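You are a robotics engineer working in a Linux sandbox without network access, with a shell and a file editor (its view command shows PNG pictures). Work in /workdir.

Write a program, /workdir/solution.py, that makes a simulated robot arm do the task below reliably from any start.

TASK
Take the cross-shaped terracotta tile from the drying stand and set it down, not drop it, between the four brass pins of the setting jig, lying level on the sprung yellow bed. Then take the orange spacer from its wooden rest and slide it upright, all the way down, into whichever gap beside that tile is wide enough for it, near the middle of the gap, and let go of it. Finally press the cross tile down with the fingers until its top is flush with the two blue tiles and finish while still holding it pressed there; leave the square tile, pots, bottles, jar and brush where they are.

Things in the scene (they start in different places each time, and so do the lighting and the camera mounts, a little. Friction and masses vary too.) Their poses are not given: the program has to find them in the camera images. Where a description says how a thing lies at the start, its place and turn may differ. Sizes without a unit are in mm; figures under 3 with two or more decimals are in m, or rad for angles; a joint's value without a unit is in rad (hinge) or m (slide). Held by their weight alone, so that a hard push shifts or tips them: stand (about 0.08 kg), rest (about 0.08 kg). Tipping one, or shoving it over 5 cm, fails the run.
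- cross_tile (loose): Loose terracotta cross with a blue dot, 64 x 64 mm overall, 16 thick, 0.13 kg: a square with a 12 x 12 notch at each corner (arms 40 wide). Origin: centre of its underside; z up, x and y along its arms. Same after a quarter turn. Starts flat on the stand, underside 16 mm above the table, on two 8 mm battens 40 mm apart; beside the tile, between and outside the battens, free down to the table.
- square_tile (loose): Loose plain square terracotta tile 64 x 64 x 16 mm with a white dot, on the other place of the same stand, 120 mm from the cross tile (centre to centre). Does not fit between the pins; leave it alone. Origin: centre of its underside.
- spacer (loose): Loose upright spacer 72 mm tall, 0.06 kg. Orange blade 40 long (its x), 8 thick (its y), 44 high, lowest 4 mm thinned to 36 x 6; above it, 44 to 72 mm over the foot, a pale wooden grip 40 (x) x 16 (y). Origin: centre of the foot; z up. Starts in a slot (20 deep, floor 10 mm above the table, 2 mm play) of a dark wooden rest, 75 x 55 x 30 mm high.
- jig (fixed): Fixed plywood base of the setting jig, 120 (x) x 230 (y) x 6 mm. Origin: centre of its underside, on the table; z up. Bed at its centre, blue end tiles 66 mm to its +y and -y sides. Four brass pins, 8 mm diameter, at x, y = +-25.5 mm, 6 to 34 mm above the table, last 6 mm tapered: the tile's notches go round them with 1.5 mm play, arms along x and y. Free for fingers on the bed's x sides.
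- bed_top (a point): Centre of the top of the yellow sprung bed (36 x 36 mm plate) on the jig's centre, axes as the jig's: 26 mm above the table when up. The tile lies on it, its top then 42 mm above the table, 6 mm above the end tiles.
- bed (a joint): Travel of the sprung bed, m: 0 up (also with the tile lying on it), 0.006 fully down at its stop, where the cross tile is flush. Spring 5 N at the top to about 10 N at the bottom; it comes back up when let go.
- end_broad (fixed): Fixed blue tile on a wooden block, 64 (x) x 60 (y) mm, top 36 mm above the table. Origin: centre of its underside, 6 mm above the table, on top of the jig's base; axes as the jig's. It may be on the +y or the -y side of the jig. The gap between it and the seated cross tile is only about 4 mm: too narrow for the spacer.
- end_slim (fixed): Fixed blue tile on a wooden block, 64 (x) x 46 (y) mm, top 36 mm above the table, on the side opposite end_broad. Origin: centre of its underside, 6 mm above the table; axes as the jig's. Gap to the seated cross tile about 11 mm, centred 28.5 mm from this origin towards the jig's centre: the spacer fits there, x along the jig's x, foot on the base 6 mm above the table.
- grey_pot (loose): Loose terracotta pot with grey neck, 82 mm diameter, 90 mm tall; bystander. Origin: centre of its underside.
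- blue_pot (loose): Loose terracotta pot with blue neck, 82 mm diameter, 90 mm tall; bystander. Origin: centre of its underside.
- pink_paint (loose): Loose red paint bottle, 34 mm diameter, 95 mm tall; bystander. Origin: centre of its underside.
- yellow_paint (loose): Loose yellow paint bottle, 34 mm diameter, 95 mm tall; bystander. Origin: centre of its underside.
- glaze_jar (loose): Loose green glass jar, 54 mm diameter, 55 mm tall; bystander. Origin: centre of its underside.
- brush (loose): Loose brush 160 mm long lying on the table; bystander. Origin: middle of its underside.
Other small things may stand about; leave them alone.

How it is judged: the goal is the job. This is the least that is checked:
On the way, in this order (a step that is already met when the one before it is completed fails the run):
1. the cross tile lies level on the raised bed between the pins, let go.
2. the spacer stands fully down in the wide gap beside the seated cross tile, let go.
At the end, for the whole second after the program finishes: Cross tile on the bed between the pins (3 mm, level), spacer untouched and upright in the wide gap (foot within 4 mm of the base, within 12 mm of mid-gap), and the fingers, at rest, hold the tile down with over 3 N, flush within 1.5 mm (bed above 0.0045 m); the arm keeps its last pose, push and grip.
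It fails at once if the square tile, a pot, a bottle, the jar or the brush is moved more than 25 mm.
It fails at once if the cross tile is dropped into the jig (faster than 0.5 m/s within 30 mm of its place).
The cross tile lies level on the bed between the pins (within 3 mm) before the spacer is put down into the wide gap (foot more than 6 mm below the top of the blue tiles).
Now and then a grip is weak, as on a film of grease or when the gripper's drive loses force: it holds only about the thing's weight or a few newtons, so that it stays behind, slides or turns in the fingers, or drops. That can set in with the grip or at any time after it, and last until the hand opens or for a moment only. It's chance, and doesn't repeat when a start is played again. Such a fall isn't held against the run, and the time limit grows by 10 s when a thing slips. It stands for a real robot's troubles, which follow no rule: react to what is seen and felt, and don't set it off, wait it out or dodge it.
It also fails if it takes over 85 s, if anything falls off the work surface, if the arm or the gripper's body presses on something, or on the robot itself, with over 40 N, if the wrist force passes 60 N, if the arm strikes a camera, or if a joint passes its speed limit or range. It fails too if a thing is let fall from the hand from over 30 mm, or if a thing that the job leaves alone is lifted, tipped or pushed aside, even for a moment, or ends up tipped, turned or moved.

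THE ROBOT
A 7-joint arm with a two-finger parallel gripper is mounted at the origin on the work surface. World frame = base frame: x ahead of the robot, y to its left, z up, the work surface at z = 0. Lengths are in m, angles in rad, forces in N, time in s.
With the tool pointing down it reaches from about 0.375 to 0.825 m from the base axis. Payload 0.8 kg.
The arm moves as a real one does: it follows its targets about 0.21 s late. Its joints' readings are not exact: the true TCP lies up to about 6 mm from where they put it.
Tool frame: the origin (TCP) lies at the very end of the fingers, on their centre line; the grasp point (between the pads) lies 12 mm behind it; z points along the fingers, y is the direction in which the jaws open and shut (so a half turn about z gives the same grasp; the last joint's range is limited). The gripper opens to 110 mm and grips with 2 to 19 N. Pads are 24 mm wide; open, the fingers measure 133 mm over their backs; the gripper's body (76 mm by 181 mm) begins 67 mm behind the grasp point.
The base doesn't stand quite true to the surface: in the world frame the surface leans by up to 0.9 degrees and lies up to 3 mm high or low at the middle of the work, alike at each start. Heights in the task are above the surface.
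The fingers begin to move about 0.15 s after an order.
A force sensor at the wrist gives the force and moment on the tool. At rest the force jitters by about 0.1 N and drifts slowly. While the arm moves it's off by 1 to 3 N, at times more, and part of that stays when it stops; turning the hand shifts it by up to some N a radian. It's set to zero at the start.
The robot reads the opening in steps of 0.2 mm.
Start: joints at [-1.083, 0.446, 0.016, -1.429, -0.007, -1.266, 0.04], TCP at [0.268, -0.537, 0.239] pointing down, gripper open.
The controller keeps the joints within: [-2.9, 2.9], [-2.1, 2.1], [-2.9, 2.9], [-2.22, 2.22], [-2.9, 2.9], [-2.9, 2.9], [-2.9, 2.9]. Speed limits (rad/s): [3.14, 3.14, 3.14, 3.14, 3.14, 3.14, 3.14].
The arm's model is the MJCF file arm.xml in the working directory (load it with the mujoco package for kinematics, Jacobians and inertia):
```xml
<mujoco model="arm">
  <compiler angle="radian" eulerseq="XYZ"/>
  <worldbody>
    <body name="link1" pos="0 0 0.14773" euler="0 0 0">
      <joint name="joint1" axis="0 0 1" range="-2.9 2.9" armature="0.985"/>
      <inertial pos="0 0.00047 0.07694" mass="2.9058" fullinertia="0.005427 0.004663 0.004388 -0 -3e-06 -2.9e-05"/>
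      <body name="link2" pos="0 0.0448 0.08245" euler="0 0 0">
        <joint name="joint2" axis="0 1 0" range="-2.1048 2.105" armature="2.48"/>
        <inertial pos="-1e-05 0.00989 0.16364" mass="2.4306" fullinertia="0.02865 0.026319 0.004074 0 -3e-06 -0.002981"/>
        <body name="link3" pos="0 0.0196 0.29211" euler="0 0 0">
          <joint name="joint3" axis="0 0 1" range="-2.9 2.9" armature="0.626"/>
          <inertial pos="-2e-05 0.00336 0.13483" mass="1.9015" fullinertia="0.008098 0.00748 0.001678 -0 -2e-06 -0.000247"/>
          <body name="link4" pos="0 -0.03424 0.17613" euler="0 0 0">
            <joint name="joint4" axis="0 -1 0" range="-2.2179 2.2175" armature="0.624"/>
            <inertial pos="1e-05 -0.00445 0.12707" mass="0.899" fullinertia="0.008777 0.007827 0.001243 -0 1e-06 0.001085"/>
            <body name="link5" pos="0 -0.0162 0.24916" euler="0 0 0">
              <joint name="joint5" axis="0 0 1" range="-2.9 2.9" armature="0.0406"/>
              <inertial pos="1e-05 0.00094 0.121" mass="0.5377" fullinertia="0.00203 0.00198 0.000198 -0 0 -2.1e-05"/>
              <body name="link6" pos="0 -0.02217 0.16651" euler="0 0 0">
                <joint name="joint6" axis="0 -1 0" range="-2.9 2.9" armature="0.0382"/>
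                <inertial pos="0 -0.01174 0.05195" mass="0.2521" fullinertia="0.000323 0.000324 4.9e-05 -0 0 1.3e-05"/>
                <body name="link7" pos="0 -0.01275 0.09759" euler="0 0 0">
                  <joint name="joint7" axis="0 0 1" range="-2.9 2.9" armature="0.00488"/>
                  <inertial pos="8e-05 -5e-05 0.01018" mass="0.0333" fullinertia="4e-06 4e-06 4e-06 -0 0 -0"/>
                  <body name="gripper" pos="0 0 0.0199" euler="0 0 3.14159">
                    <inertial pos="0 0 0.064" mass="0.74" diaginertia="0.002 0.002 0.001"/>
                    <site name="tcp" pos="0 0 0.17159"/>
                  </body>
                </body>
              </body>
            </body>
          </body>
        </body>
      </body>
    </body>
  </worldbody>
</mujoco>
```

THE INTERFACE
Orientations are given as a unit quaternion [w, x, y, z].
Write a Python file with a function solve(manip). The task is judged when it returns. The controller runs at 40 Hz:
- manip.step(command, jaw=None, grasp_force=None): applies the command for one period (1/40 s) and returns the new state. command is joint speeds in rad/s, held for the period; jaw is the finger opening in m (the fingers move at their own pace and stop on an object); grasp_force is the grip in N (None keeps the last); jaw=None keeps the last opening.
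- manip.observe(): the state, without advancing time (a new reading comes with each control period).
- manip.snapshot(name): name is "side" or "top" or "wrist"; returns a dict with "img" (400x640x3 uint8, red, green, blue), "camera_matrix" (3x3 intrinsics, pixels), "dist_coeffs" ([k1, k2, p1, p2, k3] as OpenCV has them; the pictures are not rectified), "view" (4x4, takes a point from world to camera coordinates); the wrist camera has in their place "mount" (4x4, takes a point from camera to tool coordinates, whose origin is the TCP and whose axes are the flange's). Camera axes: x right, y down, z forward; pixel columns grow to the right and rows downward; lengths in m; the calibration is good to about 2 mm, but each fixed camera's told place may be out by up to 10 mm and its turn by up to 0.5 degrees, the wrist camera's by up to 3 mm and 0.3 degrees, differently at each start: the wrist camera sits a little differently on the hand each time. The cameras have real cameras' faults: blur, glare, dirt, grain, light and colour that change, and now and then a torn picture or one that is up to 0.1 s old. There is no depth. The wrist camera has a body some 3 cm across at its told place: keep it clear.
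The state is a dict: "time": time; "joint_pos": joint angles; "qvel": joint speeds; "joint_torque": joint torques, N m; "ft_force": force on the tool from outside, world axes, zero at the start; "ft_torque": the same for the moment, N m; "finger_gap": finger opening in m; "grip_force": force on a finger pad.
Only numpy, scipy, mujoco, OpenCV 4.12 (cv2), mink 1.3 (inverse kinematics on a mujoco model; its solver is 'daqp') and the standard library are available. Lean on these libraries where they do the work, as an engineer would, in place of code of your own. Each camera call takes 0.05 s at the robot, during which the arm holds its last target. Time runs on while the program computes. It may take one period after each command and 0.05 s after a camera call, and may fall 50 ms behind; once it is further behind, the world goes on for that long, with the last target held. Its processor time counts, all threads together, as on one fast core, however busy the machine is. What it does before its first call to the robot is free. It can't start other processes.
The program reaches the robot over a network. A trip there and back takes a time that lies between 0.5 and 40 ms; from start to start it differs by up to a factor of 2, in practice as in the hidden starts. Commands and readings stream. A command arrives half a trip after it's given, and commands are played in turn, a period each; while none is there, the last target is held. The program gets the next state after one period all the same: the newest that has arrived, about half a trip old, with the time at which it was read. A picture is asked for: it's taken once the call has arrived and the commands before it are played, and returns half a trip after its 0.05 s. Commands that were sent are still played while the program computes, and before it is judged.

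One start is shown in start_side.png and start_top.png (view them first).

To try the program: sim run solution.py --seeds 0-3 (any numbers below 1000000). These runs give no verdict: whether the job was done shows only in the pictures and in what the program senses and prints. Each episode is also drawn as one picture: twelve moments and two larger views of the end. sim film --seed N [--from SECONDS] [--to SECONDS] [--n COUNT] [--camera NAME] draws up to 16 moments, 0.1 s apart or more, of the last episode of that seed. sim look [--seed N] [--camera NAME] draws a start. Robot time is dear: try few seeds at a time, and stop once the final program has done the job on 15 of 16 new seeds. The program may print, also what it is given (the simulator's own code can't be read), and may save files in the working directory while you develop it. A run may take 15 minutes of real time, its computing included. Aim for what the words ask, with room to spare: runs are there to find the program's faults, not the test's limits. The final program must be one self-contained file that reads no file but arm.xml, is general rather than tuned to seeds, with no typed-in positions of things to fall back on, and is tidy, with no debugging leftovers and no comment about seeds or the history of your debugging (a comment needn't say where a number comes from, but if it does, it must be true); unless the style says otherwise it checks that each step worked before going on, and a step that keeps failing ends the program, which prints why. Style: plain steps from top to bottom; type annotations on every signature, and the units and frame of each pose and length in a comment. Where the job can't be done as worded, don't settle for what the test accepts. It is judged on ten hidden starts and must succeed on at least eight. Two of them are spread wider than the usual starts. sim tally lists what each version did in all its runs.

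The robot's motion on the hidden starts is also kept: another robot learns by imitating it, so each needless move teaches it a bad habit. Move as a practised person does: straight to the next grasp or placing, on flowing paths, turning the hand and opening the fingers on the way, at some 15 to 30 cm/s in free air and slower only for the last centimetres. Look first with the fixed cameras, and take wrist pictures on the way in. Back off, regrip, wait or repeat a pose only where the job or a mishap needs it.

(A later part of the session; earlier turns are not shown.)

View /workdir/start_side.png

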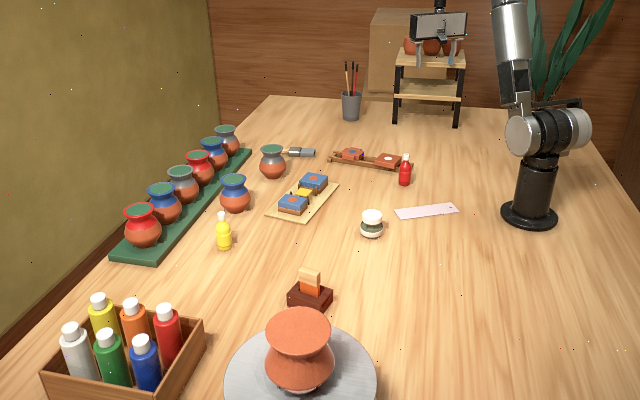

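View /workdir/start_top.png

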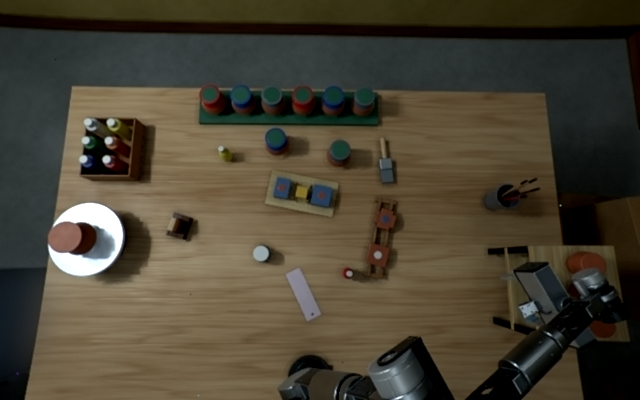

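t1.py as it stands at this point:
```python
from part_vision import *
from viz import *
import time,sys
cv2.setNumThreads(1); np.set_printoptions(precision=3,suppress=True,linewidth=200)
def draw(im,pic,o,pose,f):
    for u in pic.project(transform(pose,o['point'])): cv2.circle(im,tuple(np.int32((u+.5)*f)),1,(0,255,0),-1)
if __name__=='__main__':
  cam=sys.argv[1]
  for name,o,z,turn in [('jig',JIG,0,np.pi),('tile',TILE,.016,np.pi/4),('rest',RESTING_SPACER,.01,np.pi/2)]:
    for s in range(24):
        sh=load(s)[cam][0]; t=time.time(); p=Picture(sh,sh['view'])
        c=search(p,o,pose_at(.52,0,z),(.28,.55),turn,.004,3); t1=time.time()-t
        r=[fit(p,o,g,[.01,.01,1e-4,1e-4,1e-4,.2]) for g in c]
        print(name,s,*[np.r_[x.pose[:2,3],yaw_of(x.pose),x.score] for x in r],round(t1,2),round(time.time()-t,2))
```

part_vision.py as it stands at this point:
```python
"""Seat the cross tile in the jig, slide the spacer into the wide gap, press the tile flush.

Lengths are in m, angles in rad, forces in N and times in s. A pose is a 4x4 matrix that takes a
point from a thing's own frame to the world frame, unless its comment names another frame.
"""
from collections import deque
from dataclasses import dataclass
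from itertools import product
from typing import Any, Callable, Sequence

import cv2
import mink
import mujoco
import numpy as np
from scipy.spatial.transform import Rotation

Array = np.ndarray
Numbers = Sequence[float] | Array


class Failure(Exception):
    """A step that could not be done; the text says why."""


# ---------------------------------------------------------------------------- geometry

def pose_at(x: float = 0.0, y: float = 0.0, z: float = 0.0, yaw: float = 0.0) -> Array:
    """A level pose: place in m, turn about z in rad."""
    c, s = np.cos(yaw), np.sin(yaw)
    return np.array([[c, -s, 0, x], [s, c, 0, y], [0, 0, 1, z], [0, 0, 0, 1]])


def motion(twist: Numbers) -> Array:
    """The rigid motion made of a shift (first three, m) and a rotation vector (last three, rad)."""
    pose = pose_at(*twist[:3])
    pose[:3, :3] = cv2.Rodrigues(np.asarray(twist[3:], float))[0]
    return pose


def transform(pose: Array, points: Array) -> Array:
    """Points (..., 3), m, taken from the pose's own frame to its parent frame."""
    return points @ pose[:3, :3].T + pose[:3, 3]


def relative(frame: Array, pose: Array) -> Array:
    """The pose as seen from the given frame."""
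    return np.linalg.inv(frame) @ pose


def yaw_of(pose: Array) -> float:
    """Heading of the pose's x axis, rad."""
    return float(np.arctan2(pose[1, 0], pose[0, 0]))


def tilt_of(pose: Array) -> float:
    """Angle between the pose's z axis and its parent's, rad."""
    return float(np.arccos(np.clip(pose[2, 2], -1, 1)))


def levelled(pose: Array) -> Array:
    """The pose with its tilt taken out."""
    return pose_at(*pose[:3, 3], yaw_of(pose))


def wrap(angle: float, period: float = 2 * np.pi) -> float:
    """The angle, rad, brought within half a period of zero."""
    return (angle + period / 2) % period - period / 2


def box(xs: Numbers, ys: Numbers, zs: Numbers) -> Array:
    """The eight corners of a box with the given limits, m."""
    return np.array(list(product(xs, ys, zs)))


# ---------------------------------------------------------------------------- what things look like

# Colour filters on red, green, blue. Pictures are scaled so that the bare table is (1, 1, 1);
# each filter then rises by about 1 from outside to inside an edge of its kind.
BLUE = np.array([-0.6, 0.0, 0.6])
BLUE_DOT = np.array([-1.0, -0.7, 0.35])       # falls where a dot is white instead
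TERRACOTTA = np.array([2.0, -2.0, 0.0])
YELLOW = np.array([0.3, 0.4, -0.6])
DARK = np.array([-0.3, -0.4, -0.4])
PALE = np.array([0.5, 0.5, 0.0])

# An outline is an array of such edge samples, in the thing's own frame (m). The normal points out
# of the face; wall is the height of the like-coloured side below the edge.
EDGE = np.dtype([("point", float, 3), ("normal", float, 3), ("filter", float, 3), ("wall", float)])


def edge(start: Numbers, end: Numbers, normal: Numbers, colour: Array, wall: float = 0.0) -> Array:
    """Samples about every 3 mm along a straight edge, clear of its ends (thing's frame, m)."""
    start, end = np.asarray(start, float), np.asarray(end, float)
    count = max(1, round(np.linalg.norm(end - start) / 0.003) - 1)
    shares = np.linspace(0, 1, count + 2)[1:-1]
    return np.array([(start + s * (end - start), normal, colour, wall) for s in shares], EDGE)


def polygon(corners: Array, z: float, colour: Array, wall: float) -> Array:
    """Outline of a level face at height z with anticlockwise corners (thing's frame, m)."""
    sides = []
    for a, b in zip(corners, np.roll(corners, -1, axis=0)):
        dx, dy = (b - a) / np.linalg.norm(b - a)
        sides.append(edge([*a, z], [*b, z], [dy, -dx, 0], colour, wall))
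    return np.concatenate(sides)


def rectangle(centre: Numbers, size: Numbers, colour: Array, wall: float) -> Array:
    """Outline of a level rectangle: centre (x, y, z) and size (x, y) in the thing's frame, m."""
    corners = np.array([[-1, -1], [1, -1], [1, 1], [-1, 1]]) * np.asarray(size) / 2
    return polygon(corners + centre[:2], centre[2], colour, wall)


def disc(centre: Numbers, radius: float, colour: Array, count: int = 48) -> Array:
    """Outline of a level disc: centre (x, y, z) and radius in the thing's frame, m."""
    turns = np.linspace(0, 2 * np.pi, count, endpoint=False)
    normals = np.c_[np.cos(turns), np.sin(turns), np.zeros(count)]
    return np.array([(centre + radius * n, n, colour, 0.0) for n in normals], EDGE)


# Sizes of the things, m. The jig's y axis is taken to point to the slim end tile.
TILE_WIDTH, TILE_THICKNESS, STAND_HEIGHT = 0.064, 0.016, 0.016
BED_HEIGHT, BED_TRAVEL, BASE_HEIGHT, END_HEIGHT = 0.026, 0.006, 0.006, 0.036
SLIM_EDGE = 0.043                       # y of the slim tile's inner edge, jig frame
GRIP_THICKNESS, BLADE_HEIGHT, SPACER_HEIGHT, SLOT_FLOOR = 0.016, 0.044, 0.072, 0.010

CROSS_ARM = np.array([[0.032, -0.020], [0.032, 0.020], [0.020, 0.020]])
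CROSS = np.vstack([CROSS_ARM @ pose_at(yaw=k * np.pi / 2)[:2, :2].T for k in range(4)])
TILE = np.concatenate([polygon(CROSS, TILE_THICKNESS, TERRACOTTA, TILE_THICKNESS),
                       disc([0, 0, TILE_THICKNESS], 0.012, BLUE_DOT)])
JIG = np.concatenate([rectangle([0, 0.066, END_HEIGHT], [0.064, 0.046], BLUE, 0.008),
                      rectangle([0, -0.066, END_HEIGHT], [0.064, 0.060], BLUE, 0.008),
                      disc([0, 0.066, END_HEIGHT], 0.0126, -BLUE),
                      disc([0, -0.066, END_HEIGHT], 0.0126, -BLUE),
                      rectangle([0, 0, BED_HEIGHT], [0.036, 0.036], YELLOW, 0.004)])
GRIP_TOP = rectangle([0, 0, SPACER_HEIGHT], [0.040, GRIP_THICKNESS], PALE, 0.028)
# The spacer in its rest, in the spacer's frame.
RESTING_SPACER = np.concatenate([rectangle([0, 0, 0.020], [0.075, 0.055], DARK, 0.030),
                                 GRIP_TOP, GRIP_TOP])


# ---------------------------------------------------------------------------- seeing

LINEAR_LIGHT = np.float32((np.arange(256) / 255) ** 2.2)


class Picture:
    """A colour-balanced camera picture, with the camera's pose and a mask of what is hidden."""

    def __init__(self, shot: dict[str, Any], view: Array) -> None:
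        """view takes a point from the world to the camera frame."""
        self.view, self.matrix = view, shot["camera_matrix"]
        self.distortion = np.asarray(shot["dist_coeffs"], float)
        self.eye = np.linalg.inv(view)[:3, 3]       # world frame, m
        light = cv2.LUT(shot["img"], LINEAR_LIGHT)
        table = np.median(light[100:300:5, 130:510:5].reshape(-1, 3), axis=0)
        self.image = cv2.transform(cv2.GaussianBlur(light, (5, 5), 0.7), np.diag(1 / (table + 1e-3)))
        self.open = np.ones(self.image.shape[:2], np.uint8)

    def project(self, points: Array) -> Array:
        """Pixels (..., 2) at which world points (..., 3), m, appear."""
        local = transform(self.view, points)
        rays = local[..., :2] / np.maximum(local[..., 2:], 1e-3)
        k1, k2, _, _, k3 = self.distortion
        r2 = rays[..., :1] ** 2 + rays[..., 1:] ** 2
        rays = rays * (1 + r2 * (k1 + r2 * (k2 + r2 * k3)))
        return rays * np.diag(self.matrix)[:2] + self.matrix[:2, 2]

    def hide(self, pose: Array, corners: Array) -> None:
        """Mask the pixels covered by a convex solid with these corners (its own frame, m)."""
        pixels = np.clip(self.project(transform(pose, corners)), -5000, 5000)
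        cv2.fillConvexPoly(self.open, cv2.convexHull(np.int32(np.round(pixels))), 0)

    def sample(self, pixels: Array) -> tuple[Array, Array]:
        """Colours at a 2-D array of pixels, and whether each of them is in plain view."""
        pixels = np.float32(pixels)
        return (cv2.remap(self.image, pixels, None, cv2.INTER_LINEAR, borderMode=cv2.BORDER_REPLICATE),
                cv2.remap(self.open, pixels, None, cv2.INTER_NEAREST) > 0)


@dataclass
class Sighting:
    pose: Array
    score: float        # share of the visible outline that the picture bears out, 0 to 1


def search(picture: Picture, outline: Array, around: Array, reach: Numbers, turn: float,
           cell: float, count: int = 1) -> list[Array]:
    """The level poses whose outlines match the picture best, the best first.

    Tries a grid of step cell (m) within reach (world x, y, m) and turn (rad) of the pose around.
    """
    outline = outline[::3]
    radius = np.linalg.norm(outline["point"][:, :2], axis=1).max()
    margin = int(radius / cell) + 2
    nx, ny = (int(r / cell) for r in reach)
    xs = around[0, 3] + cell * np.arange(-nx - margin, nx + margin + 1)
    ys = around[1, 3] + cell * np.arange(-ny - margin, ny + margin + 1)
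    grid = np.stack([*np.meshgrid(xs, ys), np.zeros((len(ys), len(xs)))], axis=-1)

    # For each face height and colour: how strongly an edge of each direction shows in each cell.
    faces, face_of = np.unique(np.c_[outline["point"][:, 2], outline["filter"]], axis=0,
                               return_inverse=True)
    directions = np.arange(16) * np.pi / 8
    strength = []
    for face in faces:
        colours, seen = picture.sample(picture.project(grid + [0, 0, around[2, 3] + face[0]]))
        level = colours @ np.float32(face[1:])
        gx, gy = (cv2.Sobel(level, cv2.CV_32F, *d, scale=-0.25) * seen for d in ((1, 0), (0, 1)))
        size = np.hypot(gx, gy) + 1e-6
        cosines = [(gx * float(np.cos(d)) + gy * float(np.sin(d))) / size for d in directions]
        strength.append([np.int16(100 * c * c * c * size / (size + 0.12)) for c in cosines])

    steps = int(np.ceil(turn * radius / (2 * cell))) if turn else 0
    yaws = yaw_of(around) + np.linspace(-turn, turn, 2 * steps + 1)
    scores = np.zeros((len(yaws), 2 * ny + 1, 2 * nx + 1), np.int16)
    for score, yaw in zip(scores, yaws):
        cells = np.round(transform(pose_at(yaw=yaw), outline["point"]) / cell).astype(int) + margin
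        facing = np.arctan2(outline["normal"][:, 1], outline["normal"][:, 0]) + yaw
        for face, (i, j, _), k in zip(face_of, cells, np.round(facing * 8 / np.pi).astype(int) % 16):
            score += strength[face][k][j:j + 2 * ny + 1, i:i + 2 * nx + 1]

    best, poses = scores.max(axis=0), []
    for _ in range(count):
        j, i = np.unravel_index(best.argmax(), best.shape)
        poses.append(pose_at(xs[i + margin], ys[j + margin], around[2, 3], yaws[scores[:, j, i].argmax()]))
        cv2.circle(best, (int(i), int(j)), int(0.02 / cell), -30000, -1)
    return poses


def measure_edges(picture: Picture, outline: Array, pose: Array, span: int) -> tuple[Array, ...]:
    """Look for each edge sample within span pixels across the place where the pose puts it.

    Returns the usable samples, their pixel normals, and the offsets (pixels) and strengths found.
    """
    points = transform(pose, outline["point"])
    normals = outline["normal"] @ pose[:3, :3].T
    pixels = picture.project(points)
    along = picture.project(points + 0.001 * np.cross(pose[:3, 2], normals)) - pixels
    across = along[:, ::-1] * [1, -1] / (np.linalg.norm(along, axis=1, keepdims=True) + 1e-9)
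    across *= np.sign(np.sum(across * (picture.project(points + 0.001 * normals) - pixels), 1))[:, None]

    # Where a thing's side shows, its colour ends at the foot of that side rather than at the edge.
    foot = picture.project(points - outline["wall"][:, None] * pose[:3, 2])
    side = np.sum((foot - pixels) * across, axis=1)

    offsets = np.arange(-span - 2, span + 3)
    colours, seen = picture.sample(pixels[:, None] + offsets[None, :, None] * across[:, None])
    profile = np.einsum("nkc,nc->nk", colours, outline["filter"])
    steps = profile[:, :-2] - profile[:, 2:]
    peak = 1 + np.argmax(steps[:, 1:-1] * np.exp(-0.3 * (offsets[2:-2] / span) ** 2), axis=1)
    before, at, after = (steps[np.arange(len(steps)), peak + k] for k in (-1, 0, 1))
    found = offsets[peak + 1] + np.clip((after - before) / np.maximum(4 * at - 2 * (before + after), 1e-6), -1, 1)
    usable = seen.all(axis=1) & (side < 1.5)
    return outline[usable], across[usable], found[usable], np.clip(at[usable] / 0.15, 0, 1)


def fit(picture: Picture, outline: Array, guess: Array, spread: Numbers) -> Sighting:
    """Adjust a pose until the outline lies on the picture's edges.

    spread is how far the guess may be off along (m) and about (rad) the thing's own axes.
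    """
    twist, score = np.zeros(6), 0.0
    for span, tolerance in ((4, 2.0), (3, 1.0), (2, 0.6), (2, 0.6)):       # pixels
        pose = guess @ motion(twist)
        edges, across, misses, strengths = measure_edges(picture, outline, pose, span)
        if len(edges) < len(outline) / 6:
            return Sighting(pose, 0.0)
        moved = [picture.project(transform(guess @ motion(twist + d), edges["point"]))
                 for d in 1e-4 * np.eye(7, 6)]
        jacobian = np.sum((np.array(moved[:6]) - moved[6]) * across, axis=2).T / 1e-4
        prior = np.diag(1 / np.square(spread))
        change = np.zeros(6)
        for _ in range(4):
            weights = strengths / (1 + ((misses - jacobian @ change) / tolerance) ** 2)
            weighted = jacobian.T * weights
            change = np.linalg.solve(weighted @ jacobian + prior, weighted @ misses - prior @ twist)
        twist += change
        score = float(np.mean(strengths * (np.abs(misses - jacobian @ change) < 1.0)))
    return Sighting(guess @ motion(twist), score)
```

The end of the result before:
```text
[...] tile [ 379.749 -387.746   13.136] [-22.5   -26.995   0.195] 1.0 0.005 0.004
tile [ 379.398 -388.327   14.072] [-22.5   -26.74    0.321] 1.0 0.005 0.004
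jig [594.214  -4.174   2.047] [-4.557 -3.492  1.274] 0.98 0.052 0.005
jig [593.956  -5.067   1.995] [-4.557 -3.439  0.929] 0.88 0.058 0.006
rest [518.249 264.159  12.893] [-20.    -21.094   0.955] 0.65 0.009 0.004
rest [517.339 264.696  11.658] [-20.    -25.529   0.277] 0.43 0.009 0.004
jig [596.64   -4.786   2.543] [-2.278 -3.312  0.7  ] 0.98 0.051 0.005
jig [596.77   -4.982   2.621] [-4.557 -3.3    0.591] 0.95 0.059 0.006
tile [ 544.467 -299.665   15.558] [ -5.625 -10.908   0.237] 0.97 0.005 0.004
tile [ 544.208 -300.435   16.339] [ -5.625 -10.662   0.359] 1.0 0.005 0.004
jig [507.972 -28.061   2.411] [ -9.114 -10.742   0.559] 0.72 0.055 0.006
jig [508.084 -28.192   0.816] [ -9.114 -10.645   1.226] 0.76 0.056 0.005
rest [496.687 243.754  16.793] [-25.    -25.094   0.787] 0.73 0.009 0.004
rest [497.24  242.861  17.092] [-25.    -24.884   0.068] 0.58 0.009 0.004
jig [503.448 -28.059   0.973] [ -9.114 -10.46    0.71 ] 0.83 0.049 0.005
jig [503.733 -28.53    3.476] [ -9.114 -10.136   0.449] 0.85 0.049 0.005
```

```bash
cd /workdir; python - <<'E'
s=open('part_vision.py').read()
s=s.replace('''        self.image = cv2.transform(cv2.GaussianBlur(light, (5, 5), 0.7), np.diag(1 / (table + 1e-3)))
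''','''        # Edges are placed in linear light, where blur is even-sided, and sought in log light.
        self.light = cv2.transform(cv2.GaussianBlur(light, (5, 5), 0.7), np.diag(1 / (table + 1e-3)))
        self.log_light = cv2.log(cv2.add(self.light, (0.02,) * 4)) * 0.5
''').replace('np.ones(self.image.shape','np.ones(light.shape')
s=s.replace('def sample(self, pixels: Array)','def sample(self, image: Array, pixels: Array)').replace('cv2.remap(self.image,','cv2.remap(image,')
s=s.replace('picture.sample(picture.project(grid','picture.sample(picture.log_light, picture.project(grid').replace('picture.sample(pixels','picture.sample(picture.light, pixels')
s=s.replace('count: int = 1) -> list[Array]','count: int = 1) -> list[Sighting]')
s=s.replace('''        poses.append(pose_at(xs[i + margin], ys[j + margin], around[2, 3], yaws[scores[:, j, i].argmax()]))
''','''        pose = pose_at(xs[i + margin], ys[j + margin], around[2, 3], yaws[scores[:, j, i].argmax()])
        found.append(Sighting(pose, best[j, i] / (100 * len(outline))))
''').replace('best, poses =','best, found =').replace('return poses','return found').replace('int(0.02 / cell)','int(0.03 / cell)')
s=s.replace('''

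# ---------------------------------------------------------------------------- seeing''','''SQUARE_TILE = disc([0, 0, TILE_THICKNESS], 0.012, WHITE_DOT)


# ---------------------------------------------------------------------------- seeing''').replace('TERRACOTTA = np','WHITE_DOT = np.array([0.2, 0.4, 0.3])\nTERRACOTTA = np')
open('part_vision.py','w').write(s)
E
cat > t4.py <<'E'
from t1 import *
f=lambda r:' '.join(str(np.r_[x.pose[:2,3],yaw_of(x.pose),x.score].round(2)) for x in r)
ims=[]
for s in range(24):
    d=load(s); p,q=[Picture(d[c][0],d[c][0]['view']) for c in('top','side')]
    print(s)
    for name,o,z,turn in [('jig',JIG,0,np.pi/2),('tile',TILE,.016,np.pi/4),('rest',RESTING_SPACER,.01,np.pi/2)]:
        r=search(p,o,pose_at(.52,0,z),(.28,.55),turn,.004,3)
        r2=[search(q,o,x.pose,(.025,.025),.2,.004)[0].score for x in r]
        print('  ',name,f(r),np.array(r2))
        if name=='jig':
            for c in (p,q): c.hide(r[0].pose,box([-.06,.06],[-.115,.115],[0,.036]))
        if name=='tile':
            sq=search(p,SQUARE_TILE,r[0].pose,(.14,.14),0,.004,3); print('   sq',[(round(np.linalg.norm((x.pose-r[0].pose)[:2,3]),3),round(x.score,2)) for x in sq])
E
python t4.py
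```

```text
0
   jig [ 0.52  0.01 -0.24  0.44] [ 0.44 -0.04  1.34  0.25] [0.74 0.2  0.71 0.24] [0.608 0.25  0.154]
   tile [ 0.3  -0.27  0.39  0.46] [ 0.48 -0.2   0.59  0.41] [0.48 0.45 0.39 0.31] [0.116 0.128 0.285]
   sq [(np.float64(0.165), np.float64(0.76)), (np.float64(0.041), np.float64(0.75)), (np.float64(0.094), np.float64(0.44))]
   rest [0.48 0.46 0.35 0.42] [ 0.79 -0.26  0.    0.35] [ 0.39 -0.24 -1.05  0.35] [0.363 0.06  0.09 ]
1
   jig [0.43 0.07 0.24 0.54] [ 0.51  0.02 -1.34  0.29] [ 0.46  0.08 -0.16  0.27] [0.636 0.285 0.365]
   tile [ 0.61 -0.22  0.2   0.48] [ 0.46 -0.27  0.39  0.37] [ 0.66 -0.2  -0.79  0.35] [0.447 0.277 0.352]
   sq [(np.float64(0.115), np.float64(0.74)), (np.float64(0.159), np.float64(0.39)), (np.float64(0.009), np.float64(0.37))]
   rest [ 0.5   0.36 -0.7   0.44] [ 0.49 -0.26  0.52  0.36] [ 0.68  0.15 -1.22  0.36] [0.357 0.296 0.28 ]
2
   jig [ 0.62  0.04 -0.24  0.53] [ 0.64  0.18 -0.08  0.38] [ 0.68 -0.02 -1.57  0.32] [0.584 0.26  0.303]
   tile [ 0.7  -0.37  0.    0.51] [ 0.5  -0.37  0.    0.48] [ 0.54 -0.38  0.2   0.46] [0.12  0.107 0.462]
   sq [(np.float64(0.04), np.float64(0.81)), (np.float64(0.113), np.float64(0.4)), (np.float64(0.108), np.float64(0.4))]
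   rest [ 0.56  0.36 -0.35  0.47] [0.66 0.21 1.57 0.38] [ 0.6  -0.38  1.57  0.37] [0.21  0.106 0.106]
3
   jig [0.52 0.08 0.   0.5 ] [0.46 0.02 1.49 0.29] [ 0.59  0.02 -1.57  0.29] [0.597 0.266 0.284]
   tile [ 0.51  0.38 -0.39  0.55] [ 0.5  -0.18  0.    0.5 ] [ 0.33 -0.2   0.39  0.4 ] [0.305 0.478 0.26 ]
   sq [(np.float64(0.032), np.float64(0.36)), (np.float64(0.063), np.float64(0.34)), (np.float64(0.078), np.float64(0.23))]
   rest [0.51 0.4  0.   0.48] [ 0.44 -0.19  0.17  0.48] [ 0.66 -0.08  0.    0.44] [0.337 0.232 0.131]
4
   jig [ 0.52 -0.03 -0.08  0.5 ] [ 0.44 -0.09  1.49  0.3 ] [ 0.52 -0.16  0.08  0.29] [0.573 0.274 0.26 ]
   tile [ 0.54  0.38 -0.79  0.47] [ 0.62 -0.28  0.2   0.44] [ 0.42 -0.28  0.    0.44] [0.265 0.322 0.161]
   sq [(np.float64(0.038), np.float64(0.44)), (np.float64(0.023), np.float64(0.33)), (np.float64(0.068), np.float64(0.27))]
   rest [ 0.52 -0.29  0.    0.46] [ 0.72 -0.19  0.    0.43] [ 0.56  0.36 -1.57  0.38] [0.169 0.103 0.217]
5
   jig [ 0.59 -0.01 -0.08  0.53] [ 0.65 -0.08 -1.57  0.3 ] [ 0.52 -0.06  1.41  0.29] [0.451 0.245 0.237]
   tile [ 0.37 -0.39 -0.39  0.56] [ 0.52 -0.45 -0.39  0.43] [ 0.34 -0.36 -0.39  0.41] [0.366 0.12  0.282]
   sq [(np.float64(0.124), np.float64(0.78)), (np.float64(0.057), np.float64(0.48)), (np.float64(0.072), np.float64(0.38))]
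   rest [ 0.52  0.26 -0.35  0.58] [ 0.75 -0.22  0.    0.36] [ 0.39 -0.15  1.22  0.34] [0.202 0.05  0.134]
6
   jig [0.61 0.09 0.08 0.49] [ 0.67  0.16 -1.41  0.33] [ 0.61  0.22 -0.08  0.33] [0.544 0.289 0.266]
   tile [ 0.39 -0.26 -0.39  0.48] [ 0.54 -0.31  0.    0.43] [0.6  0.26 0.   0.36] [0.274 0.221 0.234]
   sq [(np.float64(0.117), np.float64(0.81)), (np.float64(0.116), np.float64(0.75)), (np.float64(0.061), np.float64(0.54))]
   rest [0.58 0.28 0.   0.58] [ 0.45 -0.28 -0.35  0.45] [ 0.54 -0.32  1.22  0.37] [0.22  0.144 0.109]
7
   jig [ 0.57  0.   -0.16  0.52] [ 0.5  -0.05  1.41  0.3 ] [ 0.65  0.07 -1.57  0.29] [0.6   0.251 0.28 ]
   tile [ 0.43 -0.33 -0.39  0.47] [ 0.59 -0.33  0.    0.47] [ 0.38 -0.32  0.    0.44] [0.432 0.227 0.247]
   sq [(np.float64(0.12), np.float64(0.79)), (np.float64(0.158), np.float64(0.75)), (np.float64(0.053), np.float64(0.47))]
   rest [0.41 0.43 0.17 0.47] [ 0.6  -0.34  1.57  0.36] [ 0.39 -0.32  0.    0.34] [0.29  0.126 0.145]
8
   jig [ 0.43 -0.01  0.16  0.49] [0.42 0.12 0.   0.33] [0.36 0.05 1.57 0.31] [0.568 0.302 0.28 ]
   tile [ 0.38 -0.19  0.    0.52] [ 0.33 -0.19  0.2   0.45] [ 0.54 -0.16  0.    0.41] [0.46  0.257 0.294]
   sq [(np.float64(0.117), np.float64(0.83)), (np.float64(0.06), np.float64(0.46)), (np.float64(0.006), np.float64(0.45))]
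   rest [0.51 0.32 0.   0.63] [0.72 0.16 0.   0.39] [ 0.44 -0.17 -1.57  0.34] [0.403 0.157 0.172]
9
   jig [ 0.47 -0.07  0.    0.46] [0.46 0.06 0.08 0.28] [ 0.53 -0.   -1.57  0.28] [0.338 0.176 0.249]
   tile [ 0.51 -0.36  0.59  0.46] [ 0.67 -0.32  0.39  0.41] [ 0.46 -0.37  0.39  0.36] [0.033 0.085 0.037]
   sq [(np.float64(0.119), np.float64(0.71)), (np.float64(0.006), np.float64(0.35)), (np.float64(0.052), np.float64(0.32))]
   rest [ 0.58  0.34 -0.87  0.37] [ 0.56 -0.35 -1.4   0.34] [ 0.8  -0.25  0.    0.32] [0.294 0.09  0.064]
10
   jig [ 0.5  -0.04 -0.16  0.51] [ 0.43 -0.09  1.41  0.29] [ 0.53 -0.04 -0.55  0.28] [0.581 0.255 0.304]
   tile [ 0.54 -0.3  -0.39  0.52] [ 0.49 -0.29  0.    0.44] [ 0.7  -0.31 -0.2   0.41] [0.439 0.105 0.077]
   sq [(np.float64(0.12), np.float64(0.83)), (np.float64(0.053), np.float64(0.44)), (np.float64(0.052), np.float64(0.35))]
   rest [ 0.5   0.24 -0.35  0.67] [ 0.59 -0.31  0.    0.44] [0.73 0.04 1.57 0.37] [0.263 0.053 0.364]
11
   jig [ 0.54  0.01 -0.24  0.45] [ 0.58  0.13 -0.39  0.26] [0.49 0.09 1.34 0.25] [0.543 0.305 0.273]
   tile [ 0.32 -0.3   0.2   0.38] [ 0.48 -0.24  0.59  0.33] [ 0.28 -0.3   0.39  0.27] [0.328 0.236 0.235]
   sq [(np.float64(0.116), np.float64(0.69)), (np.float64(0.121), np.float64(0.57)), (np.float64(0.053), np.float64(0.44))]
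   rest [ 0.37 -0.28  0.17  0.37] [ 0.7  -0.27 -0.35  0.36] [ 0.27 -0.31 -1.22  0.32] [0.124 0.108 0.082]
12
   jig [ 0.44  0.16 -0.16  0.52] [ 0.47  0.16 -0.55  0.27] [ 0.5   0.1  -1.57  0.27] [0.592 0.291 0.281]
   tile [ 0.38 -0.36  0.    0.47] [ 0.58 -0.3   0.39  0.47] [ 0.42 -0.35 -0.79  0.42] [0.287 0.282 0.389]
   sq [(np.float64(0.132), np.float64(0.73)), (np.float64(0.049), np.float64(0.36)), (np.float64(0.063), np.float64(0.31))]
   rest [ 0.36 -0.35 -1.22  0.47] [ 0.73 -0.24 -0.35  0.36] [ 0.34 -0.22  0.87  0.34] [0.153 0.098 0.165]
13
   jig [ 0.46  0.07 -0.16  0.51] [0.38 0.01 1.49 0.31] [ 0.52  0.01 -1.57  0.3 ] [0.61  0.285 0.284]
   tile [ 0.4  -0.22  0.    0.5 ] [ 0.36 -0.21  0.    0.38] [ 0.57 -0.22  0.    0.37] [0.295 0.391 0.249]
   sq [(np.float64(0.128), np.float64(0.84)), (np.float64(0.08), np.float64(0.78)), (np.float64(0.057), np.float64(0.55))]
   rest [0.56 0.25 0.   0.58] [ 0.46 -0.22  0.    0.52] [ 0.72 -0.2  -0.35  0.41] [0.428 0.156 0.164]
14
   jig [0.62 0.04 0.16 0.47] [ 0.67  0.13 -1.26  0.36] [ 0.62  0.17 -0.16  0.3 ] [0.514 0.297 0.277]
   tile [ 0.48 -0.19 -0.39  0.54] [ 0.33 -0.15  0.    0.45] [ 0.53 -0.19 -0.39  0.42] [0.434 0.294 0.301]
   sq [(np.float64(0.116), np.float64(0.84)), (np.float64(0.061), np.float64(0.53)), (np.float64(0.011), np.float64(0.42))]
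   rest [ 0.42 -0.18 -0.17  0.5 ] [ 0.34  0.41 -0.52  0.5 ] [ 0.66 -0.16  0.    0.41] [0.197 0.38  0.114]
15
   jig [ 0.51 -0.02 -0.24  0.47] [ 0.55  0.11 -0.31  0.28] [0.47 0.06 1.34 0.28] [0.508 0.24  0.255]
   tile [ 0.4  -0.4   0.    0.47] [ 0.6  -0.4   0.    0.44] [ 0.43 -0.41  0.    0.43] [0.191 0.152 0.471]
   sq [(np.float64(0.045), np.float64(0.5)), (np.float64(0.092), np.float64(0.47)), (np.float64(0.106), np.float64(0.38))]
   rest [0.43 0.31 0.17 0.51] [ 0.38 -0.39  1.57  0.39] [ 0.75 -0.2   0.    0.37] [0.316 0.237 0.076]
16
   jig [ 0.61 -0.02 -0.08  0.51] [ 0.68 -0.09 -1.57  0.32] [ 0.54 -0.08  1.49  0.28] [0.592 0.308 0.279]
   tile [ 0.64 -0.37 -0.39  0.48] [ 0.45 -0.29 -0.39  0.43] [ 0.48 -0.32 -0.39  0.43] [0.148 0.352 0.433]
   sq [(np.float64(0.042), np.float64(0.81)), (np.float64(0.112), np.float64(0.55)), (np.float64(0.089), np.float64(0.37))]
   rest [ 0.53 -0.34 -0.35  0.42] [ 0.58  0.27 -0.35  0.42] [ 0.43 -0.29 -1.57  0.38] [0.217 0.202 0.221]
17
   jig [0.5  0.09 0.08 0.51] [0.49 0.22 0.08 0.3 ] [ 0.56  0.16 -1.41  0.29] [0.519 0.29  0.274]
   tile [ 0.57 -0.37  0.    0.52] [ 0.73 -0.37  0.    0.42] [ 0.52 -0.36  0.    0.42] [0.419 0.258 0.165]
   sq [(np.float64(0.116), np.float64(0.81)), (np.float64(0.009), np.float64(0.45)), (np.float64(0.052), np.float64(0.44))]
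   rest [0.59 0.37 0.35 0.5 ] [0.71 0.09 0.   0.33] [ 0.77 -0.32 -0.35  0.31] [0.426 0.197 0.166]
18
   jig [0.65 0.06 0.08 0.48] [ 0.66 -0.07  0.08  0.33] [ 0.73 -0.01 -1.57  0.26] [0.482 0.25  0.267]
   tile [ 0.38 -0.28 -0.39  0.52] [ 0.35 -0.26 -0.39  0.48] [ 0.53 -0.36 -0.39  0.44] [0.43  0.243 0.056]
   sq [(np.float64(0.12), np.float64(0.74)), (np.float64(0.12), np.float64(0.74)), (np.float64(0.057), np.float64(0.42))]
   rest [0.46 0.42 0.   0.43] [ 0.43 -0.31 -0.35  0.39] [ 0.68 -0.4  -0.7   0.37] [0.22  0.129 0.03 ]
19
   jig [ 0.46  0.18 -0.24  0.48] [0.38 0.14 1.18 0.33] [ 0.48  0.3  -0.16  0.3 ] [0.577 0.301 0.307]
   tile [ 0.43 -0.28  0.2   0.49] [0.42 0.35 0.   0.46] [ 0.64 -0.25  0.2   0.44] [0.248 0.244 0.246]
   sq [(np.float64(0.094), np.float64(0.77)), (np.float64(0.044), np.float64(0.74)), (np.float64(0.108), np.float64(0.53))]
   rest [0.42 0.37 0.35 0.5 ] [ 0.73 -0.2  -0.52  0.44] [ 0.75 -0.22 -0.52  0.42] [0.421 0.23  0.185]
20
   jig [ 0.52 -0.03  0.    0.54] [ 0.52  0.1  -0.08  0.33] [ 0.58  0.04 -1.57  0.32] [0.584 0.356 0.296]
   tile [ 0.5  -0.35 -0.39  0.47] [ 0.3  -0.29 -0.39  0.46] [ 0.34 -0.32 -0.39  0.39] [0.189 0.199 0.443]
   sq [(np.float64(0.045), np.float64(0.79)), (np.float64(0.109), np.float64(0.46)), (np.float64(0.134), np.float64(0.36))]
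   rest [0.52 0.21 0.   0.66] [ 0.39 -0.32 -0.35  0.46] [ 0.74 -0.2   0.    0.35] [0.223 0.066 0.113]
21
   jig [ 0.5  -0.05 -0.24  0.5 ] [0.45 0.02 1.49 0.29] [ 0.53  0.08 -0.31  0.29] [0.532 0.32  0.291]
   tile [ 0.44 -0.34 -0.39  0.51] [0.54 0.39 0.   0.46] [ 0.3  -0.26 -0.79  0.42] [0.44  0.212 0.195]
   sq [(np.float64(0.123), np.float64(0.8)), (np.float64(0.065), np.float64(0.62)), (np.float64(0.012), np.float64(0.46))]
   rest [ 0.54  0.41 -0.17  0.41] [ 0.4  -0.31 -0.35  0.41] [ 0.65 -0.34 -0.35  0.38] [0.311 0.125 0.076]
22
   jig [0.47 0.02 0.08 0.4 ] [0.74 0.06 0.24 0.26] [ 0.78  0.16 -1.1   0.24] [0.531 0.134 0.145]
   tile [ 0.54 -0.38  0.2   0.47] [ 0.58 -0.35  0.59  0.43] [ 0.38 -0.4   0.    0.33] [0.476 0.249 0.134]
   sq [(np.float64(0.126), np.float64(0.74)), (np.float64(0.011), np.float64(0.57)), (np.float64(0.076), np.float64(0.53))]
   rest [0.56 0.42 0.7  0.59] [ 0.58 -0.36 -1.22  0.34] [ 0.74 -0.2   0.    0.34] [0.376 0.167 0.074]
23
   jig [ 0.47  0.13 -0.24  0.48] [ 0.52  0.07 -1.57  0.3 ] [0.4  0.1  1.02 0.28] [0.628 0.311 0.273]
   tile [ 0.35 -0.25  0.    0.5 ] [0.4  0.31 0.2  0.48] [ 0.52 -0.24 -0.39  0.4 ] [0.448 0.237 0.111]
   sq [(np.float64(0.12), np.float64(0.82)), (np.float64(0.09), np.float64(0.82)), (np.float64(0.004), np.float64(0.49))]
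   rest [0.4  0.33 0.35 0.56] [ 0.41 -0.25  0.    0.46] [ 0.31 -0.24  0.17  0.36] [0.336 0.149 0.092]
```

```bash
cd /workdir; python - <<'E'
s=open('part_vision.py').read()
a=s.index('        light = cv2.LUT'); b=s.index('    def project')
s=s[:a]+'''        table = np.median(shot["img"][100:300:5, 130:510:5].reshape(-1, 3), axis=0)
        self.colour = cv2.transform(np.float32(shot["img"]), np.diag(1 / np.maximum(table, 5)))
        self.light = cv2.GaussianBlur(self.colour * self.colour, (5, 5), 0.7)   # blur is even in it
        self.colour = cv2.GaussianBlur(self.colour, (5, 5), 0.7)
        self.open = np.ones(self.colour.shape[:2], np.uint8)

'''+s[b:]
s=s.replace('LINEAR_LIGHT = np.float32((np.arange(256) / 255) ** 2.2)\n\n\n','').replace('picture.log_light','picture.colour')
a=s.index('BLUE = np'); b=s.index('# An outline is')
s=s[:a]+'''BLUE = np.array([-1.0, 0.0, 1.0])
NOT_WHITE = np.array([-1.2, -1.0, 0.6])
WHITE = np.array([0.2, 0.4, 0.3])
TERRACOTTA = np.array([2.6, -2.6, 0.0])
YELLOW = np.array([0.4, 0.8, -1.0])
DARK = np.array([-0.3, -0.3, -0.3])
PALE = np.array([0.5, 0.5, 0.0])

'''+s[b:]
s=s.replace('0.012, BLUE_DOT)])','0.012, BLUE, 36),\n                       disc([0, 0, TILE_THICKNESS], 0.012, NOT_WHITE, 36)])').replace('WHITE_DOT','WHITE')
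s=s.replace('(size + 0.12)','(size + SAT)').replace('outline[::3]','outline[::2]').replace('class Picture','SAT=.12\nclass Picture')
open('part_vision.py','w').write(s)
E
cat > t4.py <<'E'
from t1 import *
import part_vision as pv
GT={'tile':[(.336,-.264),(.616,-.22),(.542,-.376),(.498,-.176),(.584,-.288),(.373,-.385),(.388,-.256),(.429,-.329),(.378,-.187),(.51,-.363),(.536,-.303),(.321,-.294),(.42,-.346),(.405,-.217),(.489,-.189),(.439,-.405),(.489,-.318),(.569,-.368),(.39,-.277),(.595,-.257),(.34,-.308),(.446,-.334),(.538,-.371),(.352,-.245)],
'rest':[(.488,.474),(.501,.361),(.559,.356),(.513,.402),(.545,.385),(.516,.258),(.585,.278),(.406,.433),(.51,.321),(.59,.341),(.498,.236),(.388,.378),(.612,.25),(.56,.252),(.341,.41),(.429,.312),(.589,.272),(.593,.369),(.465,.413),(.422,.372),(.515,.214),(.542,.417),(.56,.429),(.403,.327)]}
if __name__=='__main__':
 for pv.SAT in (.06,.12,.3):
  res={k:[] for k in GT}
  for s in range(24):
    d=load(s); p,q=[Picture(d[c][0],d[c][0]['view']) for c in('top','side')]
    for name,o,z,turn in [('jig',JIG,0,np.pi/2),('tile',TILE,.016,np.pi/4),('rest',RESTING_SPACER,.01,np.pi/2)]:
        r=search(p,o,pose_at(.52,0,z),(.28,.55),turn,.004,1 if name=='jig' else 5)
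        if name=='jig':
            for c in (p,q): c.hide(r[0].pose,box([-.06,.06],[-.115,.115],[0,.036]))
            continue
        r2=np.array([search(q,o,x.pose,(.025,.025),.2,.004)[0].score for x in r]); r1=np.array([x.score for x in r])
        ok=np.array([np.linalg.norm(x.pose[:2,3]-GT[name][s])<.02 for x in r])
        m=lambda v:(v[ok].max() if ok.any() else 0,v[~ok].max())
        res[name].append([*m(r1),*m(r2),*m(r1+r2)])
        if name=='tile':
            sq=search(p,SQUARE_TILE,r[0].pose,(.14,.14),0,.004,3); sq=min(sq,key=lambda x:abs(np.linalg.norm((x.pose-r[0].pose)[:2,3])-.12)/.03-x.score)
            v=(sq.pose-r[0].pose)[:2,3]
            for c in (p,q): c.hide(pose_at(*(r[0].pose[:2,3]+v/2),0,np.arctan2(v[1],v[0])),box([-.12,.12],[-.04,.04],[0,.032]))
  for k in res:
    print(pv.SAT,k); print(np.round(np.array(res[k]).T*100).astype(int))
E
python t4.py
```

```text
0.06 tile
[[ 45  65  67  64  61  68  70  68  70  62  67  58  63  65  64  68  64  65  68  64  63  67  63  68]
 [ 34  34  42  40  37  34  34  33  42  32  34  32  31  32  35  32  31  30  35  33  39  40  34  44]
 [ 55  63  54  54  55  51  36  61  61   5  58  31  58  31  61  60  60  50  61  57  54  57  61  56]
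 [ 26  26  26  26  37  39  22  42  32  14  27  25  27  25  35  26  21  25  41  30  19  26  18  29]
 [100 128 121 118 116 119 106 129 131  68 125  90 121  97 125 128 124 116 129 121 117 124 125 124]
 [ 55  60  66  66  68  70  55  74  73  46  58  55  54  57  63  57  53  54  76  62  56  62  50  67]]
0.06 rest
[[ 39  45  47  47  39  59  61  46  62  35  67  31  35  61  49  53  40  56  40  58  67  44  60  65]
 [ 37  35  44  45  44  39  41  37  39  34  37  38  39  46  45  40  36  35  40  48  37  39  38  37]
 [ 44  38  25  40  39  19  22  32  46  35  35  44  22  48  36  39  22  49  24  44  24  34  40  36]
 [ 28  30  23  38  37  16  17  42  21  21  43  20  36  35  31  40  33  35  28  28  21  35  25  26]
 [ 83  83  72  87  77  78  83  78 108  70 101  75  57 109  85  92  62 105  64 102  91  78 101 101]
 [ 63  65  55  73  73  50  54  79  60  55  76  51  68  69  66  77  68  68  61  72  55  68  60  61]]
0.12 tile
[[ 37  53  56  53  50  58  60  58  60  51  56  46  53  54  54  57  54  55  59  54  54  57  52  58]
 [ 27  26  33  32  29  25  27  27  33  25  26  24  25  24  28  26  26  24  30  27  31  31  27  34]
 [ 48  57  48  49  50  45  32  54  55   4  52  27  51  27  55  53  49  37  52  52  48  51  51  50]
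 [ 21  22  23  22  32  31  19  35  28  11  23  23  21  22  27  24  20  19  34  25  23  23  16  27]
 [ 85 110 104 102 100 102  92 112 115  55 108  73 104  81 108 111 103  92 110 106 102 108 103 108]
 [ 44  48  53  54  57  57  46  62  58  35  47  44  42  45  51  50  46  43  64  51  46  49  42  54]]
0.12 rest
[[34 36 42 41 34 51 53 39 55 30 58 24  0 53 42 47 35 49 35 51 58 38 53 57]
 [32 30 36 38 37 33 32 31 31 27 30 30 31 36 38 32 30 28 30 39 30 31 31 29]
 [34 33 21 32 30 16 19 26 37 30 29 37  0 39 31 33 18 39 19 36 20 28 34 32]
 [23 24 17 30 19 12 16 35 15 28 33 16 34 22 24 31 27 29 22 24 37 27 35 20]
 [68 69 63 74 64 68 72 65 92 60 87 61  0 92 74 80 52 88 54 86 78 65 87 89]
 [52 54 44 59 49 40 43 66 46 51 59 39 62 51 52 60 57 56 51 54 64 56 63 49]]
0.3 tile
[[24 36 38 36 33 40 43 40 42 33 38 28 36 36 36 39 37 37 41 37 38 40 34 41]
 [18 15 22 20 18 17 19 18 21 16 17 15 17 14 19 18 18 16 22 19 20 20 17 21]
 [34 43 36 38 39 32 24 40 42  2 39 19 37 19 40 41 36 26 36 38 36 38 37 37]
 [17 17 19 17 20 20 16 25 22  8 16 19 16 13 18 19 16 14 24 16 17 17 17 22]
 [58 79 74 74 72 72 66 81 84 35 77 47 73 55 77 80 73 63 77 76 74 78 71 78]
 [31 31 38 37 37 37 35 43 42 23 32 31 31 27 34 37 34 31 46 35 32 33 33 40]]
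0.3 rest
[[24 26 32 31 27 37 38 30 42 21 43 15  0 38 30 35 25 36 26 38 42 28 40 43]
 [23 20 24 26 26 23 21 22 20 17 20 19 22 23 27 21 21 20 20 26 20 21 21 21]
 [22 22 15 22 19 11 13 18 24 21 20 25  0 26 23 23 11 26 13 26 14 28 24 23]
 [16 16 10 19 24  8  9 24  9 17 21  9 21 11 15 21 19 19 14 14 28 16 25 11]
 [47 48 47 54 46 49 51 48 66 42 64 40  0 64 52 58 36 61 38 64 56 56 64 66]
 [35 36 31 39 44 28 30 46 29 32 38 25 44 33 35 39 40 37 34 37 47 37 44 32]]
```

```bash
cd /workdir; python - <<'E'
s=open('part_vision.py').read()
a=s.index('    # For each face height'); b=s.index('    steps = int(np.ceil')
s=s[:a]+'''    # For each face: how strongly an edge of each of 16 directions shows in each cell. Where the
    # side below an edge faces the camera, the colour ends at the foot of that side.
    faces, face_of = np.unique(np.c_[outline["point"][:, 2], outline["wall"], outline["filter"]],
                               axis=0, return_inverse=True)
    to_eye = np.float32(picture.eye - grid)
    strength = []
    for height, wall, *colour in faces:
        top = slopes(picture, grid + [0, 0, around[2, 3] + height], colour)
        foot = slopes(picture, grid + [0, 0, around[2, 3] + height - wall], colour) if wall else top
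        strength.append([])
        for angle in np.arange(16) * np.pi / 8:
            c, s = float(np.cos(angle)), float(np.sin(angle))
            faces_eye = to_eye[..., 0] * c + to_eye[..., 1] * s > 0
            gx, gy, size = np.where(faces_eye, foot, top)
            agreement = gx * c + gy * s
            strength[-1].append(np.int16(100 * size * agreement * agreement * agreement))

'''+s[b:]
s=s.replace('''def search(''','''def slopes(picture: Picture, grid: Array, colour: Numbers) -> Array:
    """Direction (x, y) and strength (0 to 1) of a colour's fall-off over a level world grid, m."""
    colours, seen = picture.sample(picture.colour, picture.project(grid))
    level = colours @ np.float32(colour)
    gx, gy = (cv2.Sobel(level, cv2.CV_32F, *d, scale=-0.25) for d in ((1, 0), (0, 1)))
    size = cv2.magnitude(gx, gy) + 1e-6
    return np.array([gx / size, gy / size, seen * size / (size + SAT)])


def search(''')
open('part_vision.py','w').write(s)
E
sed -i 's/(.06,.12,.3)/(.1,.25)/' t4.py; python t4.py; python - <<'E'
from t4 import *
ims=[]
for c in ('top','side'):
  for s in (0,4,9,11,12,16,18,2):
    sh=load(s)[c][0]; p=Picture(sh,sh['view']); u=p.project(np.array([[*GT['rest'][s],.03]]))[0].astype(int)
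    ims.append(sh['img'][u[1]-40:u[1]+40,u[0]-40:u[0]+40])
mont(ims,8,'m0.png',3)
E
```

View /workdir/pics/m0.png

```text
0.1 tile
[[ 40  59  59  57  55  62  63  62  62  55  60  50  58  58  57  61  58  59  62  58  58  61  57  62]
 [ 29  27  36  35  34  28  32  32  35  28  29  26  27  26  30  30  25  27  32  28  33  33  29  37]
 [ 55  64  62  59  64  54  38  60  67   8  60  40  61  31  64  62  62  55  58  63  54  62  58  54]
 [ 30  32  34  31  32  38  35  47  34  10  20  30  31  29  40  37  25  27  36  32  30  25  30  34]
 [ 94 123 121 116 118 115 101 122 129  63 120  90 119  90 121 122 120 114 119 121 112 123 115 116]
 [ 57  57  66  61  61  67  67  79  66  38  47  54  54  52  64  66  50  55  69  58  61  54  57  64]]
0.1 rest
[[ 47  42  47  51  38  62  58  48  61  39  64  27   0  52  46  60  46  49  43  56  61  50  57  60]
 [ 31  31  40  42  38  34  33  33  32  28  33  30  38  36  42  33  32  29  32  42  31  34  34  33]
 [ 32  52  55  63  58  47  41  42  55  57  59  51   0  56  52  55  32  55  34  45  54  57  56  55]
 [ 29  32  20  42  37  21  18  32  23  21  34  22  55  26  26  22  33  33  22  24  41  19  22  28]
 [ 78  94 102 114  96 110  99  90 116  95 122  78   0 108  98 116  78 104  76 102 115 106 112 115]
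 [ 57  58  58  76  69  50  49  65  54  49  62  45  93  57  58  55  65  63  53  59  72  52  52  56]]
0.25 tile
[[28 41 42 39 38 44 46 45 46 37 42 32 41 40 40 43 41 42 45 42 42 44 39 46]
 [19 18 24 23 21 19 22 21 23 18 18 16 20 16 21 20 18 18 25 21 22 22 19 23]
 [40 49 45 46 49 40 30 46 50  5 45 29 45 23 50 47 46 40 43 48 42 47 43 41]
 [23 25 25 24 25 26 26 33 27  7 17 28 23 22 26 26 19 21 32 25 20 21 22 28]
 [67 90 87 85 86 84 76 90 96 43 87 60 86 64 90 90 88 81 88 90 84 91 82 87]
 [40 41 48 42 45 44 49 55 49 25 35 40 38 36 44 46 37 39 57 43 43 38 40 50]]
0.25 rest
[[33 29 35 38 26 46 44 34 47 27 48 17  0 37 31 43 32 36 30 40 46 37 44 46]
 [22 21 28 30 27 24 23 23 22 19 23 20 27 26 30 24 23 22 22 30 23 24 23 21]
 [21 38 40 47 42 34 29 31 38 41 43 35  0 40 37 42 20 37 23 33 41 43 40 42]
 [19 21 12 29 26 15 12 21 17 12 22 13 39 18 17 19 23 22 16 12 30 12 40 17]
 [54 66 75 85 68 80 73 66 85 68 91 52  0 77 68 85 52 73 53 73 87 79 84 87]
 [39 40 39 53 50 34 34 44 35 31 45 28 66 40 39 38 46 44 38 37 53 37 58 37]]
```

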